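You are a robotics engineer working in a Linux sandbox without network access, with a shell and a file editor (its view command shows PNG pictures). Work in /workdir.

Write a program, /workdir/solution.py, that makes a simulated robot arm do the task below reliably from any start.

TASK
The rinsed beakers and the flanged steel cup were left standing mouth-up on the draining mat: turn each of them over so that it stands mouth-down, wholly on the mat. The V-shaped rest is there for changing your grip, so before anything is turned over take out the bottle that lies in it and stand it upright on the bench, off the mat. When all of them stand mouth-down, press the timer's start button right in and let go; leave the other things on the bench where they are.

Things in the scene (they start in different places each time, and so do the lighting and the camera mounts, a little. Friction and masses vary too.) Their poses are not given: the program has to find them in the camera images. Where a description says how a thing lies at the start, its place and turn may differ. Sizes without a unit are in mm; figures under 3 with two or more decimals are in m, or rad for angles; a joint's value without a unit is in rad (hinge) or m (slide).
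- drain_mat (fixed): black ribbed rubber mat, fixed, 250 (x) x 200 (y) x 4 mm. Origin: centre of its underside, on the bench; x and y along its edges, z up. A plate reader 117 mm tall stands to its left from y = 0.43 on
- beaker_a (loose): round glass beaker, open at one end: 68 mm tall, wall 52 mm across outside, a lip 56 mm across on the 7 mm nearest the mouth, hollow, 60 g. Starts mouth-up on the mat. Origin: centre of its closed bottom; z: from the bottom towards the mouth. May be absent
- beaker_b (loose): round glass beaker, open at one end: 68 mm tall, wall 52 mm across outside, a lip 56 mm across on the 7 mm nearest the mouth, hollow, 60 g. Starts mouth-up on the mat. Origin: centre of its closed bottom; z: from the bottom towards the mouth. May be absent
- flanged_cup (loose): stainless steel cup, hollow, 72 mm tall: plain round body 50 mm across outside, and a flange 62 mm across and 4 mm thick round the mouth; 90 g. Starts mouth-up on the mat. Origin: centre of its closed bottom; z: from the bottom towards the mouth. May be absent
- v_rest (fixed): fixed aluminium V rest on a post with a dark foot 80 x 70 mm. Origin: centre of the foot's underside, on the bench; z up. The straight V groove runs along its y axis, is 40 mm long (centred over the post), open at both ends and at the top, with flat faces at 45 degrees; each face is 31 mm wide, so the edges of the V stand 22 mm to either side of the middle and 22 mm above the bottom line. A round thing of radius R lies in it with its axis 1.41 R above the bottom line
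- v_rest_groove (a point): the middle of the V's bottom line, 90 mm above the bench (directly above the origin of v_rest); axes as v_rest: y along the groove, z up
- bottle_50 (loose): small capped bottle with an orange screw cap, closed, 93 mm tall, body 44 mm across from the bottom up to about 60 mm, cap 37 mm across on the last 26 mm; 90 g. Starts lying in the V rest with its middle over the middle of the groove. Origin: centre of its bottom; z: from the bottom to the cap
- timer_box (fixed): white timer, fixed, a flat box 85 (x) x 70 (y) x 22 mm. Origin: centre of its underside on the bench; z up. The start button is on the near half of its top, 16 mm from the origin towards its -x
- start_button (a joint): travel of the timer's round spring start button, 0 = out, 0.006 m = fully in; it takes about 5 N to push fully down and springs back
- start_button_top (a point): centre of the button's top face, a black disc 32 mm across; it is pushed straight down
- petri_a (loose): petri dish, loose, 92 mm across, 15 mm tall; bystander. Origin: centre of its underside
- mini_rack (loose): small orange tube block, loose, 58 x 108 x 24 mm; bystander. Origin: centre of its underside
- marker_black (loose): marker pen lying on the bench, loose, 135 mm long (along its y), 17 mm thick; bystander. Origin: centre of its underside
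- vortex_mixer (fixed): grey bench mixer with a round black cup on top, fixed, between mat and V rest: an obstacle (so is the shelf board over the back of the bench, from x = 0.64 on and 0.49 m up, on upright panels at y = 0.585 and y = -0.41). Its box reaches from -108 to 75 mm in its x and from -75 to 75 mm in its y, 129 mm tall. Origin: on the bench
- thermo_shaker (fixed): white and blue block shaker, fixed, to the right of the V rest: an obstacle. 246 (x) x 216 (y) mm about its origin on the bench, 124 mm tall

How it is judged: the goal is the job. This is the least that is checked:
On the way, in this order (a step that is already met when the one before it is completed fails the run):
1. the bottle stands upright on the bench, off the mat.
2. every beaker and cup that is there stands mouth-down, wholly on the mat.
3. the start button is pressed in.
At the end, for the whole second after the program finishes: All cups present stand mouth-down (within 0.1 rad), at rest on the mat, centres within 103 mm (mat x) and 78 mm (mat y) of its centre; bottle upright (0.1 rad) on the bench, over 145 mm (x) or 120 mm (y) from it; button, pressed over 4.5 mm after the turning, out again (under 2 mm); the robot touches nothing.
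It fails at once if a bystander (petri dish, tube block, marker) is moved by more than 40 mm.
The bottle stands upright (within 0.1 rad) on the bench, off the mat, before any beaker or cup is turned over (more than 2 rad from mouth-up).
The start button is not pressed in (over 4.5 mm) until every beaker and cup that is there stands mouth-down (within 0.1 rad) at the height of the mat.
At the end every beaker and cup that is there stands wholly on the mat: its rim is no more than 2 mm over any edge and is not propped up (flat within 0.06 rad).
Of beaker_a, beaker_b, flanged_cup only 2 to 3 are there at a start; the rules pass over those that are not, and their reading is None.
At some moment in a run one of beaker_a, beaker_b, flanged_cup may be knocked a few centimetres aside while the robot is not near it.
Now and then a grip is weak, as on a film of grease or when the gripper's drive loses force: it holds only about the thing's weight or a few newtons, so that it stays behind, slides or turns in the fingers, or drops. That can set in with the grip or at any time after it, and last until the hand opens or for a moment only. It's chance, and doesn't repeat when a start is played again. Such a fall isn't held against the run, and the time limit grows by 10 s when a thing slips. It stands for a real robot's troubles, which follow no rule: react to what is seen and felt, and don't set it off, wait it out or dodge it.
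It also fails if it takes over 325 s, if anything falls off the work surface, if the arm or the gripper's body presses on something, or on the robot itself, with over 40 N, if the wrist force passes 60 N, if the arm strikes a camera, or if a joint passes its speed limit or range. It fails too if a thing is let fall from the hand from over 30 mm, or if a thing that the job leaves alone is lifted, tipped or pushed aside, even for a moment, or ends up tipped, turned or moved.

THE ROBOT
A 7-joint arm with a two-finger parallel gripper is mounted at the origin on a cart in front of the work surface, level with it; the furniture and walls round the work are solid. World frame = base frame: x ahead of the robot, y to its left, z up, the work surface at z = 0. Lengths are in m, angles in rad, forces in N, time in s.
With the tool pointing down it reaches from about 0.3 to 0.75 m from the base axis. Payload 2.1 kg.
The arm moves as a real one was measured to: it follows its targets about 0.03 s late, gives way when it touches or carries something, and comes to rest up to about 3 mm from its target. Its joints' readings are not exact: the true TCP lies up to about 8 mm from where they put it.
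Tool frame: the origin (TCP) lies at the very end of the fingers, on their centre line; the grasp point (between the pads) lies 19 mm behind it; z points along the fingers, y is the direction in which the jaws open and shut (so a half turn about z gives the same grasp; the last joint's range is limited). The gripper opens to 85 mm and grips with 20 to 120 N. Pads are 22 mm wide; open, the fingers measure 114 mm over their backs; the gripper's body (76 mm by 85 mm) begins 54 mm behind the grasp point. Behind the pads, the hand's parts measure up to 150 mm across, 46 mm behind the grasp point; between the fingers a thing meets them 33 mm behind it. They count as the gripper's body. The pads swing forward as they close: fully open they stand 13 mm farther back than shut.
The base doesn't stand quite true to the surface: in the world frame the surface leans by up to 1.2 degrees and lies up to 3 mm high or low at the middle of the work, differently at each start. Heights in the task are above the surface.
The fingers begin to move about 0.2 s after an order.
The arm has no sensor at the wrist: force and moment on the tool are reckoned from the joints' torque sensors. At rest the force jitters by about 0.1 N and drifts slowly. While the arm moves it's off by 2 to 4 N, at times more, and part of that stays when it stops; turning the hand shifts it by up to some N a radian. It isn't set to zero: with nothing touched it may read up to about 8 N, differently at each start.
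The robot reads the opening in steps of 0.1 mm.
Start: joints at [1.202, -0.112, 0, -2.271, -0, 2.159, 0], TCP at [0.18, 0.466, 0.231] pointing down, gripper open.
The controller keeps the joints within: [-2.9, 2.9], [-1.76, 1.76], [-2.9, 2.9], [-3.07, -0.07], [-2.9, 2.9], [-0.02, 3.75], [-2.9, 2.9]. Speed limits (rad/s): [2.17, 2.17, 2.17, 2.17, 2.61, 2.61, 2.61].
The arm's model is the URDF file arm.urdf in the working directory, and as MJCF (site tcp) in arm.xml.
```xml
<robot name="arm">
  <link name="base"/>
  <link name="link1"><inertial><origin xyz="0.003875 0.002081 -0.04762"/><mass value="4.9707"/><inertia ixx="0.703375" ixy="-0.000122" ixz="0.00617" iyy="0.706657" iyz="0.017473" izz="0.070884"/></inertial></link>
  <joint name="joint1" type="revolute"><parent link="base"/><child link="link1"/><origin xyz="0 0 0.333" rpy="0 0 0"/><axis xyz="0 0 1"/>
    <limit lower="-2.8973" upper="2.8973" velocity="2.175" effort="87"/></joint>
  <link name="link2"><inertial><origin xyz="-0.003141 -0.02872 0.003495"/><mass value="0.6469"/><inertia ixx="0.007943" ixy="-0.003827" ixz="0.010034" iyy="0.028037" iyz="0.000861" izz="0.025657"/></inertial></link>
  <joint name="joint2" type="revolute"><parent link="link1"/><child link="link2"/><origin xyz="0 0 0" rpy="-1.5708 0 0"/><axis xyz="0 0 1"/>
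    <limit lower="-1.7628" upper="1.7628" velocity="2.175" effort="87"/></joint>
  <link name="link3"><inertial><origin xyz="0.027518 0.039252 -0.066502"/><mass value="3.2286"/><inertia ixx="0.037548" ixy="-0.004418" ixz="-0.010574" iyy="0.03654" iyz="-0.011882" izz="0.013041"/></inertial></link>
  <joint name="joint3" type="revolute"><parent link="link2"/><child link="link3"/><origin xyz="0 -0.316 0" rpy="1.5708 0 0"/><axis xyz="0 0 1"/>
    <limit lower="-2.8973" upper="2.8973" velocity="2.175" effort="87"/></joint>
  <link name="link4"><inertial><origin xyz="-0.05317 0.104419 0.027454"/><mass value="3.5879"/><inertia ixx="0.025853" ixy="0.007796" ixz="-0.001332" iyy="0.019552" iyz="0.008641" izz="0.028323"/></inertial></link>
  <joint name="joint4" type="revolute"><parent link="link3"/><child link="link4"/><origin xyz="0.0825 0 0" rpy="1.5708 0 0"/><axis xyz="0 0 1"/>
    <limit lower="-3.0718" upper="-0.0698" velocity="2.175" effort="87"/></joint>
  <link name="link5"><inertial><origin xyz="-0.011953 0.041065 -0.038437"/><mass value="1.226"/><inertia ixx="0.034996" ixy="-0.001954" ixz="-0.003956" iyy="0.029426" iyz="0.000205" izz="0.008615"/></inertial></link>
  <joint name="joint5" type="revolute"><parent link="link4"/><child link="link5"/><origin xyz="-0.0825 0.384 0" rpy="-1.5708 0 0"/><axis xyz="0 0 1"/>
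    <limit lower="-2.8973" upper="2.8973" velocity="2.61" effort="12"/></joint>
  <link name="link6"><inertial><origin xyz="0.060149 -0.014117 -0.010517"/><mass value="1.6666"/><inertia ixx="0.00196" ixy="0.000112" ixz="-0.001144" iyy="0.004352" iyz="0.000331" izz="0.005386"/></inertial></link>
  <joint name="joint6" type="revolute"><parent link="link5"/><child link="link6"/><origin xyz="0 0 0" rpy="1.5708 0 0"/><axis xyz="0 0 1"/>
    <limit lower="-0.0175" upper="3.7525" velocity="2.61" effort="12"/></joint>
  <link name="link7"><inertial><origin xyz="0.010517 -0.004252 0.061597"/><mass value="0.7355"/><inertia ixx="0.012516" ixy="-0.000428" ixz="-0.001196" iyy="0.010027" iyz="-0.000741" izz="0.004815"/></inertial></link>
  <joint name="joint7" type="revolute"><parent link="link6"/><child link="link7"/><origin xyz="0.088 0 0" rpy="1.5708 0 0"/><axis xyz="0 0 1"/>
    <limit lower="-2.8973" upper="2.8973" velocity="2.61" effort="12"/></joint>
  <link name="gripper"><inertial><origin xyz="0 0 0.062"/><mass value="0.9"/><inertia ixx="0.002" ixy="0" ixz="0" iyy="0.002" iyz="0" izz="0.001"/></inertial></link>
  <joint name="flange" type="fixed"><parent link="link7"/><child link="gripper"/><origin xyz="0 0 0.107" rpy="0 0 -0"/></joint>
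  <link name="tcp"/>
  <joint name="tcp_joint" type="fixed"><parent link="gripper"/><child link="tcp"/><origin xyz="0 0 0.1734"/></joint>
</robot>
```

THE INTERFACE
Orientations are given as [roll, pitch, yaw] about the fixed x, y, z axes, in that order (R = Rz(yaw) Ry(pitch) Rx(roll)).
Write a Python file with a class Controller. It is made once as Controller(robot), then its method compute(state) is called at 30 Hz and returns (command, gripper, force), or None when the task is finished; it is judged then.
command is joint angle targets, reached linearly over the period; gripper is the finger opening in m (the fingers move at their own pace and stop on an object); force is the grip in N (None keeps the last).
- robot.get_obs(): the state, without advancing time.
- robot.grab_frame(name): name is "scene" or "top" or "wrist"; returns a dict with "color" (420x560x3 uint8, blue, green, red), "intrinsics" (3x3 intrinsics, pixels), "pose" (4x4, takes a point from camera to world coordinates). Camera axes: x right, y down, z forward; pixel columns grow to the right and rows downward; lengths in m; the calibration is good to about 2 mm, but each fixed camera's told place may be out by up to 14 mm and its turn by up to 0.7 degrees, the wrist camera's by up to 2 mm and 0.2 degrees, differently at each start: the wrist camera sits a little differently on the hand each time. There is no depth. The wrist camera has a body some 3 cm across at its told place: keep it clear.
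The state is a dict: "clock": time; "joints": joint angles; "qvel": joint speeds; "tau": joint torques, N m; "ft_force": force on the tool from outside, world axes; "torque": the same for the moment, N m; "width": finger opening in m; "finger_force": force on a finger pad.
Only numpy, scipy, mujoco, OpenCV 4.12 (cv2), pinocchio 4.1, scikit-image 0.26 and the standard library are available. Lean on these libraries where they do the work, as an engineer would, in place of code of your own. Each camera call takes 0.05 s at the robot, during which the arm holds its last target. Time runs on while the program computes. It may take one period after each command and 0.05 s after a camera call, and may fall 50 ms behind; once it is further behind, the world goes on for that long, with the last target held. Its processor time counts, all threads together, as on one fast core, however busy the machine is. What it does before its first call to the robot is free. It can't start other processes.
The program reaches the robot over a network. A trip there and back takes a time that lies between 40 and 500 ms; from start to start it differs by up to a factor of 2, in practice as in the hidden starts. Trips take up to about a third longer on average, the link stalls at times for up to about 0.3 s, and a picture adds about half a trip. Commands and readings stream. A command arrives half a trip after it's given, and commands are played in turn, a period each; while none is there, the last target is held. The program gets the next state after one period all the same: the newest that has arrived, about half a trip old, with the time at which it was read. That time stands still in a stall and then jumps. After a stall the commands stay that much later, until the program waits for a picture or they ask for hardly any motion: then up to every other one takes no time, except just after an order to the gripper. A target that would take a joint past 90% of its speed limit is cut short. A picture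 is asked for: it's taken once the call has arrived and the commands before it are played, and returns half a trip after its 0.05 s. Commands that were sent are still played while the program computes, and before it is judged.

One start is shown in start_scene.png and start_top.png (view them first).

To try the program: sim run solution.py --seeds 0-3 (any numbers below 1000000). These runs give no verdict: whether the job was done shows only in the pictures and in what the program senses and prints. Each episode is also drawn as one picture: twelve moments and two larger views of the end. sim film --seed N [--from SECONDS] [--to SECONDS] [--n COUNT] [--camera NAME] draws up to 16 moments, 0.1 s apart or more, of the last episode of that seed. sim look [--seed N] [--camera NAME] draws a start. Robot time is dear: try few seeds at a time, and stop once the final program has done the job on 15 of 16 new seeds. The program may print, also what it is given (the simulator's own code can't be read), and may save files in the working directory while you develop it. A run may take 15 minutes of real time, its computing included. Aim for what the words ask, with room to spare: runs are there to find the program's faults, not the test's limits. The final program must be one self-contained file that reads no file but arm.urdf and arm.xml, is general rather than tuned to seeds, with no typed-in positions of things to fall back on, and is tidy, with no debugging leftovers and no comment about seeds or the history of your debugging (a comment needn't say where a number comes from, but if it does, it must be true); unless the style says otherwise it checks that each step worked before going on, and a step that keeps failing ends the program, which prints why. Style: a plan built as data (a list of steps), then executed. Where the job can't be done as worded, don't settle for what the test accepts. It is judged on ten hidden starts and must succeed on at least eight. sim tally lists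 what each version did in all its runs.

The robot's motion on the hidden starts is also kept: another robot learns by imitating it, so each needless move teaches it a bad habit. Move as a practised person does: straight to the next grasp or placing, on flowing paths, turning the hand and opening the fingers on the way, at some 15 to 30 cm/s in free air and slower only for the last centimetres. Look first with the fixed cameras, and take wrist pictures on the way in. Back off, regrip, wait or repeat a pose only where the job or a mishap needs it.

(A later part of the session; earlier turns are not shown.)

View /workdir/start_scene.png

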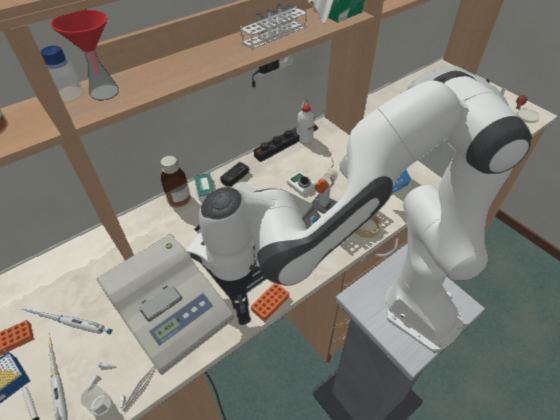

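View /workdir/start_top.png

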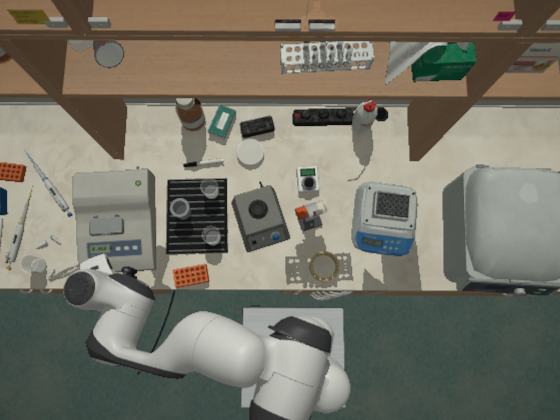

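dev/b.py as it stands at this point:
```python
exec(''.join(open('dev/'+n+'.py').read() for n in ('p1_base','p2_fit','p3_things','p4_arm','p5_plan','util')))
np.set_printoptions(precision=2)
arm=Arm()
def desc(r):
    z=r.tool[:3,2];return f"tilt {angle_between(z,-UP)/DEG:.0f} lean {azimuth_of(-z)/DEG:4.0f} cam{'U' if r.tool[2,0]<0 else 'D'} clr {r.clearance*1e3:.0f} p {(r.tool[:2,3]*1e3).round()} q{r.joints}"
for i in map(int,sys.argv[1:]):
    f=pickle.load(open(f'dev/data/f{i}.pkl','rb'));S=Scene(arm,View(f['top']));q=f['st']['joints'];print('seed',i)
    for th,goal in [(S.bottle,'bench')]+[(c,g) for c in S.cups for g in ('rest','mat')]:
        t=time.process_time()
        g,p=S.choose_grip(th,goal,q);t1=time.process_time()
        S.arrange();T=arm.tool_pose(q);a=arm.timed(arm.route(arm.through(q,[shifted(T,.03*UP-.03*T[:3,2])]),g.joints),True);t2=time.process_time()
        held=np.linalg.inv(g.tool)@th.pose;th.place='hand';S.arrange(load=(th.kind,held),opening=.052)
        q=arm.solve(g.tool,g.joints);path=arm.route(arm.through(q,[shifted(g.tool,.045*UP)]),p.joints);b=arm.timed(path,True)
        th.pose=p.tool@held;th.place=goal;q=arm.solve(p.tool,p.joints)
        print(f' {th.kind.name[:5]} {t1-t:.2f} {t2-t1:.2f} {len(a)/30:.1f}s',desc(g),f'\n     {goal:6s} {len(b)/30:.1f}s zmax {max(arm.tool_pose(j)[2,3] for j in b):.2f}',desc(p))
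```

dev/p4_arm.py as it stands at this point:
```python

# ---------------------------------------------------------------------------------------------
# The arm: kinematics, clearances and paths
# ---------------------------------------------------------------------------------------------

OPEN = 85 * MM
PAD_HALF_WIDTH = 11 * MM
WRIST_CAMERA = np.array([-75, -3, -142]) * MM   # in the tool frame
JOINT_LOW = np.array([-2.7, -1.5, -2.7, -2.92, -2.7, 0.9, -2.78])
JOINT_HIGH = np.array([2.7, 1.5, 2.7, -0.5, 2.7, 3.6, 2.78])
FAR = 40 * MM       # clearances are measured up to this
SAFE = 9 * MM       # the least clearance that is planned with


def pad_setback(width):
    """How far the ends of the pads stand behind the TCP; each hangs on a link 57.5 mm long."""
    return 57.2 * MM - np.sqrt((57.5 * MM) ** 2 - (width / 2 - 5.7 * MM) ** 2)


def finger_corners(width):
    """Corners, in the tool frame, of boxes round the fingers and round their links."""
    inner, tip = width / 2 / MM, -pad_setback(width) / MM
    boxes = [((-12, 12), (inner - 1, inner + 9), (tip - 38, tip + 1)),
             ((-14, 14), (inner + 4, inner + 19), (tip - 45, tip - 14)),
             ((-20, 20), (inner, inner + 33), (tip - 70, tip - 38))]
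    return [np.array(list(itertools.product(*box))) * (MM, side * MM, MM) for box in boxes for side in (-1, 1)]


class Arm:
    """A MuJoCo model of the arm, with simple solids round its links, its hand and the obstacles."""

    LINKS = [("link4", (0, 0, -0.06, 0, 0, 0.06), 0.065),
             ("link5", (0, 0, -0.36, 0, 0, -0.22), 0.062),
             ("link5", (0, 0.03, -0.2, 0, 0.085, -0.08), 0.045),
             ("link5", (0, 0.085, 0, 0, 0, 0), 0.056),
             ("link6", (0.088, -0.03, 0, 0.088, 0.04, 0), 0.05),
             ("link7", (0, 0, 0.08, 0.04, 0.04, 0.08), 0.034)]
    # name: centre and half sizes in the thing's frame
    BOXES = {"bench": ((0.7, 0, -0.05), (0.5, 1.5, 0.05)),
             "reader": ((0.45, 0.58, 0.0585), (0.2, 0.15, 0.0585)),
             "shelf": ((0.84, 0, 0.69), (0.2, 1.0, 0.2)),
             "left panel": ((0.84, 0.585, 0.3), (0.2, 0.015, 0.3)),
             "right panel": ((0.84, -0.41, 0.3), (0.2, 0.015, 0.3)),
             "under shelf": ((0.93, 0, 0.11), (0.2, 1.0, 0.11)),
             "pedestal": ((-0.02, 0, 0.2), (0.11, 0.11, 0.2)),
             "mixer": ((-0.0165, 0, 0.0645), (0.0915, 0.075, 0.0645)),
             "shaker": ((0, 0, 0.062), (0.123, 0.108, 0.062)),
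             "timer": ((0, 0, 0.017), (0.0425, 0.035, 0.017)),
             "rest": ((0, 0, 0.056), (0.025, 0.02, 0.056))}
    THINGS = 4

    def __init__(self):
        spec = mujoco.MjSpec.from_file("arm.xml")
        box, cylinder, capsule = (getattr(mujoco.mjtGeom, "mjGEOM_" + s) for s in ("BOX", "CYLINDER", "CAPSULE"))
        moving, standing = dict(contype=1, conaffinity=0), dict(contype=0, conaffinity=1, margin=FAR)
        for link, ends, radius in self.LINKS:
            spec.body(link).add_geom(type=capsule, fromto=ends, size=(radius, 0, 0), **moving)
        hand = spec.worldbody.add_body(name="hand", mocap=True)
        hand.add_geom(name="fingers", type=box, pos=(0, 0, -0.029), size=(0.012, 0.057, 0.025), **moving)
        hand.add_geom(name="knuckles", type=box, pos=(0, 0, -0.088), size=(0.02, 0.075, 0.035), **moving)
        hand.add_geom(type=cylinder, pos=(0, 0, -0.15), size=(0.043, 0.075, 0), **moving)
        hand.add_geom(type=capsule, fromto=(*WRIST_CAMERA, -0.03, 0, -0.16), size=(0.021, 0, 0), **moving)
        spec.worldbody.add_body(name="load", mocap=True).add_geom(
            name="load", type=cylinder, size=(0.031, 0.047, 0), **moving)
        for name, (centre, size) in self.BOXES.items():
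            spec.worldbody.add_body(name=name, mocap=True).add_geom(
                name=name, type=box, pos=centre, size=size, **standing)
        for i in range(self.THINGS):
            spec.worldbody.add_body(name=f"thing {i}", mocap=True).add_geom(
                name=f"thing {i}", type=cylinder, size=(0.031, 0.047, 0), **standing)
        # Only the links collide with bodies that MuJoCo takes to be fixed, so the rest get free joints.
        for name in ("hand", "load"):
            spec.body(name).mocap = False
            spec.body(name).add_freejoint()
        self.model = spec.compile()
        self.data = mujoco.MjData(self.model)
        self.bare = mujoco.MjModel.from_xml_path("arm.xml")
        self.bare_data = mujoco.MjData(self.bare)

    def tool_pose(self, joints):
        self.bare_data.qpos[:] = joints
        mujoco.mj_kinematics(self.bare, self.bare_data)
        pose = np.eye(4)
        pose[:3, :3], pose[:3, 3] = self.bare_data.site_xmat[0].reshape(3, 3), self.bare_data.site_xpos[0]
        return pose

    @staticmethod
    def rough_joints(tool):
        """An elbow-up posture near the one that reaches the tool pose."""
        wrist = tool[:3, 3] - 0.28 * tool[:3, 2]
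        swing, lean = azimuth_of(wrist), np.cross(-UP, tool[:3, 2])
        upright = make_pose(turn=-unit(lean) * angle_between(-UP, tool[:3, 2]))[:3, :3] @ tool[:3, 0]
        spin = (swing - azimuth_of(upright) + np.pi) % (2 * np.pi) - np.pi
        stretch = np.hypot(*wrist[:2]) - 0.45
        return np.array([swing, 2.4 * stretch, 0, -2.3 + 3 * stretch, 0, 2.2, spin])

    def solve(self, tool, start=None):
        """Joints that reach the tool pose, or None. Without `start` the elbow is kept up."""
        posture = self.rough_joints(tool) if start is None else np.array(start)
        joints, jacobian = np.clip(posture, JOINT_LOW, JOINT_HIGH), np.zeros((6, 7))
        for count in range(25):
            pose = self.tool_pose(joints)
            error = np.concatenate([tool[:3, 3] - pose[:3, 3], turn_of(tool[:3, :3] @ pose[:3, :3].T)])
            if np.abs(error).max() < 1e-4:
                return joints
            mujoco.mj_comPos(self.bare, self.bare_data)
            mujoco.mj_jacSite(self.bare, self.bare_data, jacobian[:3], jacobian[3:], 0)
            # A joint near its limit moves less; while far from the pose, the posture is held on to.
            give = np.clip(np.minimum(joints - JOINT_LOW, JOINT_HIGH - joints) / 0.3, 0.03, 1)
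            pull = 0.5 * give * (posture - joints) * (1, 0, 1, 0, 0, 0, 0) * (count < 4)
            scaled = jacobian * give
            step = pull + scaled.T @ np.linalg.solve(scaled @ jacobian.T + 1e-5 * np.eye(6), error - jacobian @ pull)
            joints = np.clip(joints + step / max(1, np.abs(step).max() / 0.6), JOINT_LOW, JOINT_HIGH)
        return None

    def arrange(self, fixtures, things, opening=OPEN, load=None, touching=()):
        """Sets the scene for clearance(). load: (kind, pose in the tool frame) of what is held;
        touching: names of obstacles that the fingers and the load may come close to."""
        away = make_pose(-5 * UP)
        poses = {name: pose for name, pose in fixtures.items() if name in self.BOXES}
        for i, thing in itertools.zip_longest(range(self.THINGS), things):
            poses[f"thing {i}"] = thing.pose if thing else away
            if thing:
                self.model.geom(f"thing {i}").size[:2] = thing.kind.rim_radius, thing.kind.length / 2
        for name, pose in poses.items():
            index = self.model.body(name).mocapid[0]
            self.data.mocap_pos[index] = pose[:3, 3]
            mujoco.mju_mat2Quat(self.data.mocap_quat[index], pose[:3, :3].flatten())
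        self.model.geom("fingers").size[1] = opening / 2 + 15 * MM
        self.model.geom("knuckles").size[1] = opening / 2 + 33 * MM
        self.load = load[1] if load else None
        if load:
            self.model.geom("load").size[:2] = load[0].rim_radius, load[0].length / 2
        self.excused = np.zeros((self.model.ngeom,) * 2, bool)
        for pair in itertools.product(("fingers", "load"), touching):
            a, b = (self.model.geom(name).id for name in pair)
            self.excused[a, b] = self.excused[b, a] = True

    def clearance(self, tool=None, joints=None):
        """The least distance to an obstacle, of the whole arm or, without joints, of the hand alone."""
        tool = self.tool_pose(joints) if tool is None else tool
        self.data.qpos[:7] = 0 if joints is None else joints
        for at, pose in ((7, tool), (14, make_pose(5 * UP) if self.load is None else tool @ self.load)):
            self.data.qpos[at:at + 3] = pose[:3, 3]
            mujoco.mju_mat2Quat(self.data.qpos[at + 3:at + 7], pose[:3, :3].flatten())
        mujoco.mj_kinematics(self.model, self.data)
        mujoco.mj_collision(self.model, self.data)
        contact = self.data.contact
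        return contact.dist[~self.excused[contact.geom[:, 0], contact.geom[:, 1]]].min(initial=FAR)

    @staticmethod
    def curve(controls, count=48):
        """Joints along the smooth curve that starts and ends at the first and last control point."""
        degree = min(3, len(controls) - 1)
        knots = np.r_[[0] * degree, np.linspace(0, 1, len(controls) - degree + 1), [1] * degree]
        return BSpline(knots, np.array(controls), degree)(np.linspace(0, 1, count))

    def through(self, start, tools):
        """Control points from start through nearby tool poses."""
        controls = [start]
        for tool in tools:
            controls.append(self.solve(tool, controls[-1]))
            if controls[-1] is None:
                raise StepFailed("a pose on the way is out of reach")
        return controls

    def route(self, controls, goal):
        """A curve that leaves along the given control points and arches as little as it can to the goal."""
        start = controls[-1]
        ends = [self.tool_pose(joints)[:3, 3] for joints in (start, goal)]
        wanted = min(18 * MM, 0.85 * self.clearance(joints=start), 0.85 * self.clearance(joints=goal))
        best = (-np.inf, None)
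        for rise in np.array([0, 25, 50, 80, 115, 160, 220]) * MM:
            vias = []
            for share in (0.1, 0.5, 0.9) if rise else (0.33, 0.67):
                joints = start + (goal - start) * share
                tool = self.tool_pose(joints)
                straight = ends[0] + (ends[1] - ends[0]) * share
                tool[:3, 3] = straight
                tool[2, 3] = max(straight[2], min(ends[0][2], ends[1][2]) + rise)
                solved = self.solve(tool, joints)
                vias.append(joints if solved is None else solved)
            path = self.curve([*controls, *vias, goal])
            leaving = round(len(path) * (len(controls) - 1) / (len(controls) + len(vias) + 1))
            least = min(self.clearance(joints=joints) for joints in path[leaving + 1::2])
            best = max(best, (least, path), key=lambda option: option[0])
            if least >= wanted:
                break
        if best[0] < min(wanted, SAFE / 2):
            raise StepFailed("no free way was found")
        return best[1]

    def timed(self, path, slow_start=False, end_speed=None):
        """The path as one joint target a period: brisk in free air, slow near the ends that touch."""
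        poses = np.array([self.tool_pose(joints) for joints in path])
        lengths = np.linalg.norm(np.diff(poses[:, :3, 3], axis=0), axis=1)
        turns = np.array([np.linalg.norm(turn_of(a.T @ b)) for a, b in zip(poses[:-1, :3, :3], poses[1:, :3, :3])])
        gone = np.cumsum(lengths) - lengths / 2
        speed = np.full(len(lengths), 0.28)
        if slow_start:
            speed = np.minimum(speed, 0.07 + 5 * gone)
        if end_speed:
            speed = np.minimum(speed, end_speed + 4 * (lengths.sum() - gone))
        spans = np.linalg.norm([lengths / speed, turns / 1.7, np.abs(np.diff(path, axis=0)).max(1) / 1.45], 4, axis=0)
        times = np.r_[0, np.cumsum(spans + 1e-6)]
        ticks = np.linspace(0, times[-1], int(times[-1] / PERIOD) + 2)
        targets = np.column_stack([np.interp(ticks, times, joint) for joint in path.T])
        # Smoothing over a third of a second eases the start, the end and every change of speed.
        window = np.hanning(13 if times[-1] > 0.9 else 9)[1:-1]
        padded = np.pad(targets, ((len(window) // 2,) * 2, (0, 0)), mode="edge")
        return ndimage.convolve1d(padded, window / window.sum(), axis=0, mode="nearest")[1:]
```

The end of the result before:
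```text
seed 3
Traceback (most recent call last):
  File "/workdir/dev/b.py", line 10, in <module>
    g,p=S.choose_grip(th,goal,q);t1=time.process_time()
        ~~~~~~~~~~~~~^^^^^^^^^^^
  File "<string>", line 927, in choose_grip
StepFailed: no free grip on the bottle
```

```bash
cd /workdir; wc -l dev/p?_*.py; cat > dev/c.py <<'E'
exec(''.join(open('dev/'+n+'.py').read() for n in ('p1_base','p2_fit','p3_things','p4_arm','p5_plan','util')))
arm=Arm()
f=pickle.load(open(f'dev/data/f3.pkl','rb'));S=Scene(arm,View(f['top']));q=f['st']['joints']
def why():
    c=arm.data.contact;print([(arm.model.geom(a).name or a,arm.model.geom(b).name or b,round(d*1e3)) for (a,b),d in zip(c.geom.tolist(),c.dist) if d<.015 and not arm.excused[a,b]])
for side in (1,-1):
    S.arrange_for_grip(S.bottle)
    for g in S.grips(S.bottle,40*DEG,side):
        print(g.tool,arm.clearance(g.tool));why();print(arm.rough_joints(g.hover),arm.solve(g.hover),S.reachable(g));why()
    held=np.linalg.inv(grip_pose(BOTTLE,40*DEG,side));S.arrange_for_put(S.bottle,held,'bench')
    P=S.puts(S.bottle,held,'bench',4);print(len(P),len(S.screened(P)));why()
E
python3 dev/c.py
```

```text
   77 dev/p1_base.py
  217 dev/p2_fit.py
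  196 dev/p3_things.py
  212 dev/p4_arm.py
  243 dev/p5_plan.py
  945 total
[[-0.0155 -0.9997 -0.0185  0.4378]
 [-0.6426  0.0242 -0.7658 -0.033 ]
 [ 0.766  -0.     -0.6428  0.1183]
 [ 0.      0.      0.      1.    ]] 1.6074018959880692e-05
[('fingers', 'mixer', 0), ('knuckles', 'mixer', 8), ('knuckles', 'mixer', 8), (8, 'mixer', 5), (8, 'mixer', 5), (8, 'mixer', 5), (9, 'mixer', 2)]
[ 0.4388  0.0962  0.     -2.1798  0.      2.2     2.0337] [ 0.4264  0.1002 -0.0257 -2.3484 -0.8161  1.8693  2.4857] False
[('fingers', 'mixer', 0), ('knuckles', 'mixer', 8), ('knuckles', 'mixer', 8), (8, 'mixer', 5), (8, 'mixer', 5), (8, 'mixer', 5), (9, 'mixer', 2)]
72 19
[('fingers', 'mixer', -2), ('knuckles', 'mixer', -26), ('knuckles', 'mixer', -7), ('knuckles', 'mixer', -26), (8, 'mixer', -18)]
[[ 0.0155  0.9997 -0.0185  0.4378]
 [ 0.6426 -0.0242 -0.7658 -0.033 ]
 [-0.766   0.     -0.6428  0.1183]
 [ 0.      0.      0.      1.    ]] 1.6074018959880692e-05
[('fingers', 'mixer', 0), ('knuckles', 'mixer', 8), ('knuckles', 'mixer', 8), (8, 'mixer', 5), (8, 'mixer', 5), (8, 'mixer', 5)]
[ 0.4388  0.0962  0.     -2.1798  0.      2.2    -1.1079] [ 0.4264  0.1002 -0.0257 -2.3484 -0.8161  1.8693 -0.6559] False
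[('fingers', 'mixer', 0), ('knuckles', 'mixer', 8), ('knuckles', 'mixer', 8), (8, 'mixer', 5), (8, 'mixer', 5), (8, 'mixer', 5)]
72 19
[('fingers', 'mixer', -2), ('knuckles', 'mixer', -26), ('knuckles', 'mixer', -7), ('knuckles', 'mixer', -26), (8, 'mixer', -18), (9, 'mixer', 3), (9, 'mixer', 4)]
```

```bash
cd /workdir; python3 - <<'E'
s=open('dev/p4_arm.py').read()
a=s.index('        hand = spec.worldbody');b=s.index('        for name, (centre, size) in self.BOXES')
s=s[:a]+'''        hand, load = (spec.worldbody.add_body(name=name) for name in ("hand", "load"))
        for name, (behind, radius, _) in self.BARS.items():
            hand.add_geom(name=name, type=capsule, fromto=(0, -0.07, -behind, 0, 0.07, -behind),
                          size=(radius, 0, 0), **moving)
        hand.add_geom(type=cylinder, pos=(0, 0, -0.15), size=(0.04, 0.075, 0), **moving)
        hand.add_geom(type=capsule, fromto=(*WRIST_CAMERA, -0.03, 0, -0.16), size=(0.021, 0, 0), **moving)
        load.add_geom(name="load", type=cylinder, size=(0.031, 0.047, 0), **moving)
        hand.add_freejoint()
        load.add_freejoint()
'''+s[b:]
a=s.index('        # Only the links');b=s.index('        self.model = spec')
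s=s[:a]+s[b:]
s=s.replace('''    # name: centre and half''','''    # Bars across the fingers. name: distance behind the TCP, radius, how far each end passes the opening
    BARS = {"tips": (0.014, 0.013, 0.013), "fingers": (0.038, 0.014, 0.018),
            "knuckles": (0.066, 0.02, 0.035), "links": (0.1, 0.024, 0.034)}
    # name: centre and half''')
s=s.replace('''        self.model.geom("fingers").size[1] = opening / 2 + 15 * MM
        self.model.geom("knuckles").size[1] = opening / 2 + 33 * MM
''','''        for name, (_, radius, beyond) in self.BARS.items():
            self.model.geom(name).size[1] = opening / 2 + beyond - radius
''').replace('("fingers", "load"), touching','("tips", "load"), touching')
open('dev/p4_arm.py','w').write(s)
E
cat dev/p1_base.py dev/p2_fit.py dev/p3_things.py dev/p4_arm.py dev/p5_plan.py > dev/probe3.py; cat >> dev/probe3.py <<'E'
import pickle
class Controller:
    def __init__(s, robot): s.r=robot; s.arm=Arm(); s.g=s.run(); s.log=[]; s.w=.085
    def compute(s, st):
        s.st=st; o=next(s.g,None)
        if o is not None:
            s.q=o; s.log.append((st,o,s.w)); return o,s.w,40
    def go(s,T):
        s.S.arrange()
        yield from s.arm.timed(s.arm.route([s.q],s.arm.solve(T)))
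    def touch(s,T,n):
        for i in range(10): yield s.q
        f0=s.st['ft_force'].copy();q0=s.q
        for i in range(n):
            if s.st['ft_force'][2]-f0[2]>12: break
            yield s.arm.solve(shifted(T,-UP*i*.0007),s.q)
            if s.st['ft_force'][2]-f0[2]>1.5 or i%10==0: print(i,round(s.arm.tool_pose(s.q)[2,3]*1e3,1),round(s.arm.tool_pose(s.st['joints'])[2,3]*1e3,1),(s.st['ft_force']-f0).round(1))
        for i in range(10): yield s.q
        print('end',round(s.arm.tool_pose(s.q)[2,3]*1e3,1),round(s.arm.tool_pose(s.st['joints'])[2,3]*1e3,1),(s.st['ft_force']-f0).round(1))
        yield from s.arm.timed(s.arm.curve([s.q,q0]))
    def run(s):
        s.q=s.st['joints'];s.S=S=Scene(s.arm,View(s.r.grab_frame('top')))
        T=pose_from_axes(apply(S.fixtures['mixer'],(.045,-.04,.145)),-UP,(1,0,0))
        yield from s.go(T)
        s.w=0
        for i in range(40): yield s.q
        yield from s.touch(T,110)
        T=pose_from_axes(apply(S.fixtures['timer'],(-.016,0,.06)),-UP,(0,-1,0))
        yield from s.go(T)
        fr=s.r.grab_frame('wrist')
        yield from s.touch(T,70)
        s.w=.085
        for i in range(40): yield s.q
        pickle.dump((fr,s.log),open('dev/data/p3.pkl','wb'))
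        for st,q,w in s.log[-40:]: print(round(st['clock'],2),round(st['width']*1e3,1),end='; ')
E
sim run dev/probe3.py --seeds 2
```

```text
seed 2: ran (14.69 s, 0.14 s of it while the program computed)
  peaks (forces smoothed over 0.04 s; joint_speed as a share of its limit): {'wrist_N': 23.42, 'joint_speed': 0.42}
  printed:
    0 145.0 144.4 [-0.  -0.2  0. ]
    10 138.0 141.4 [0.1 0.5 1. ]
    20 131.0 136.2 [0.7 0.4 0.9]
    30 124.0 129.6 [-0.   0.2  1.1]
    32 122.6 128.2 [-0.5  0.4  1.6]
    33 121.9 127.7 [-0.5  0.4  2. ]
    34 121.2 127.2 [-0.6  0.5  2. ]
    35 120.5 126.5 [-0.5  0.2  1.7]
    36 119.8 125.8 [-1.   0.1  1.8]
    37 119.1 125.2 [-1.   0.4  1.6]
    38 118.4 124.3 [-1.1  0.4  1.8]
    39 117.7 123.5 [-0.9  0.3  1.5]
    40 117.0 122.8 [-1.   0.6  1.9]
    41 116.3 122.2 [-0.9  0.2  1.7]
    42 115.6 121.5 [-0.8  0.2  2.2]
    43 114.9 121.0 [-0.7  0.1  2. ]
    44 114.2 120.0 [-0.9 -0.2  2.2]
    45 113.5 119.5 [-1.  -0.   2.4]
    46 112.8 118.8 [-1.1 -0.1  2.6]
    47 112.1 118.1 [-1.1 -0.3  2.5]
    48 111.4 117.4 [-1.5  0.4  2.4]
    49 110.7 116.5 [-1.5  0.6  2.6]
    50 110.0 116.0 [-1.4  0.4  2.5]
    51 109.3 115.3 [-1.3  0.5  2.3]
    52 108.6 114.9 [-1.4  0.5  2.2]
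    53 107.9 114.1 [-1.3  0.4  2.2]
    54 107.2 113.4 [-1.3  1.1  2. ]
    55 106.5 112.5 [-1.2  0.7  2.1]
    56 105.8 111.6 [-1.   0.9  2.2]
    57 105.1 111.1 [-0.7  0.7  2. ]
    58 104.4 110.6 [-0.8  0.7  2.2]
    59 103.7 109.9 [-0.3  0.3  1.9]
    60 103.0 109.0 [-0.1 -0.2  1.6]
    65 99.5 105.8 [-0.8 -0.1  1.5]
    70 96.0 102.2 [-1.4 -0.1  1.3]
    71 95.3 101.3 [-2.7 -0.3  6.1]
    72 94.6 101.3 [-4.5 -0.8  5.8]
    73 93.9 101.3 [-2.5 -0.5  6.3]
    74 93.2 101.2 [-2.7 -0.5  7. ]
    75 92.5 101.2 [-2.7 -0.4  7.3]
    76 91.8 101.2 [-3.5 -0.7  9.6]
    77 91.1 101.1 [-3.9 -0.9 11.4]
    78 90.4 101.1 [-4.2 -0.8 12.4]
    end 90.4 100.9 [-7.6 -1.6 23.4]
    0 60.0 59.8 [ 0.1 -0.   0.1]
    10 53.0 55.8 [ 0.4 -0.3 -0.7]
    20 46.0 48.9 [ 0.2 -0.3 -1.3]
    30 39.0 42.7 [0.3 0.1 1.2]
    31 38.3 42.4 [ 0.6 -0.1  1.5]
    32 37.6 41.7 [ 0.5 -0.1  1.5]
    33 36.9 41.3 [ 0.8 -0.3  1.9]
    34 36.2 40.6 [ 0.8 -0.5  2.3]
    35 35.5 40.0 [ 0.4 -0.5  3. ]
    36 34.8 39.3 [ 0.4 -0.2  2.8]
    37 34.1 38.9 [ 0.6 -0.2  3.4]
    38 33.4 38.2 [-1.9  0.5 10.6]
    39 32.7 38.3 [-2.8  0.3  8.7]
    40 32.0 38.3 [-2.1  0.4  9.2]
    41 31.3 38.2 [-2.4  0.6  9.7]
    42 30.6 38.2 [-2.4  0.6 10.5]
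    43 29.9 38.1 [-2.2  0.6 12.3]
    end 29.9 37.9 [-3.2  0.6 16.1]
    11.96 0.0; 12.0 0.0; 12.03 0.0; 12.06 0.0; 12.08 0.0; 12.12 0.0; 12.16 0.0; 12.19 0.0; 12.22 0.0; 12.27 0.6; 12.29 3.6; 12.33 9.5; 12.36 13.3; 12.39 18.3; 12.43 23.3; 12.47 29.6; 12.49 33.2; 12.52 37.0; 12.57 44.5; 12.59 48.2; 12.62 51.9; 12.67 59.2; 12.69 62.9; 12.73 68.9; 12.76 72.3; 12.79 76.8; 12.83 82.2; 12.85 84.1; 12.9 85.0; 12.93 85.0; 12.95 85.0; 12.99 85.0; 13.03 85.0; 13.06 85.0; 13.09 85.0; 13.12 85.0; 13.15 85.0; 13.18 85.0; 13.22 85.0; 13.27 85.0; 
seed 2 drawn, picture: /workdir/pics/film_19_2.png
1 run
```

```bash
cd /workdir; python3 - <<'E'
s=open('dev/p4_arm.py').read()
s=s.replace('"mixer": ((-0.0165, 0, 0.0645), (0.0915, 0.075, 0.0645))','"mixer": ((-0.0165, 0, 0.049), (0.0915, 0.075, 0.049))')
s=s.replace('''        for i in range(self.THINGS):
            spec''','''        spec.body("mixer").add_geom(type=cylinder, pos=(0, 0, 0.1), size=(0.032, 0.029, 0), **standing)
        for i in range(self.THINGS):
            spec''')
open('dev/p4_arm.py','w').write(s)
E
OMP_NUM_THREADS=1 python3 dev/b.py 3 5 9
```

```text
seed 3
 bottl 0.04 0.00 2.5s tilt 50 lean   89 camU clr 17 p [438. -33.] q[ 0.43  0.1  -0.03 -2.35 -0.82  1.87 -0.66] 
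     bench  2.8s zmax 0.17 tilt 40 lean  100 camD clr 25 p [ 530. -163.] q[-0.01  0.18 -0.07 -2.31 -1.07  2.37  2.16]
 steel 0.05 0.01 2.4s tilt 55 lean  135 camD clr 34 p [363. 244.] q[ 1.18  0.23 -0.03 -2.4  -0.95  1.94  2.62] 
     rest   2.4s zmax 0.18 tilt 35 lean  -91 camU clr 24 p [437. -58.] q[-0.45  0.01  0.03 -2.38  0.64  2.04  0.78]
 steel 0.07 0.01 2.5s tilt 55 lean   89 camU clr 19 p [437. -64.] q[ 0.4   0.12 -0.02 -2.36 -0.89  1.83 -0.62] 
     mat    3.3s zmax 0.30 tilt 35 lean  180 camD clr 40 p [375. 254.] q[ 0.28 -0.05  0.34 -2.71 -1.69  2.81  2.23]
Traceback (most recent call last):
  File "/workdir/dev/b.py", line 13, in <module>
    q=arm.solve(g.tool,g.joints);path=arm.route(arm.through(q,[shifted(g.tool,.045*UP)]),p.joints);b=arm.timed(path,True)
                                      ~~~~~~~~~^^^^^^^^^^^^^^^^^^^^^^^^^^^^^^^^^^^^^^^^^^^^^^^^^^^
  File "<string>", line 682, in route
StepFailed: no free way was found
```

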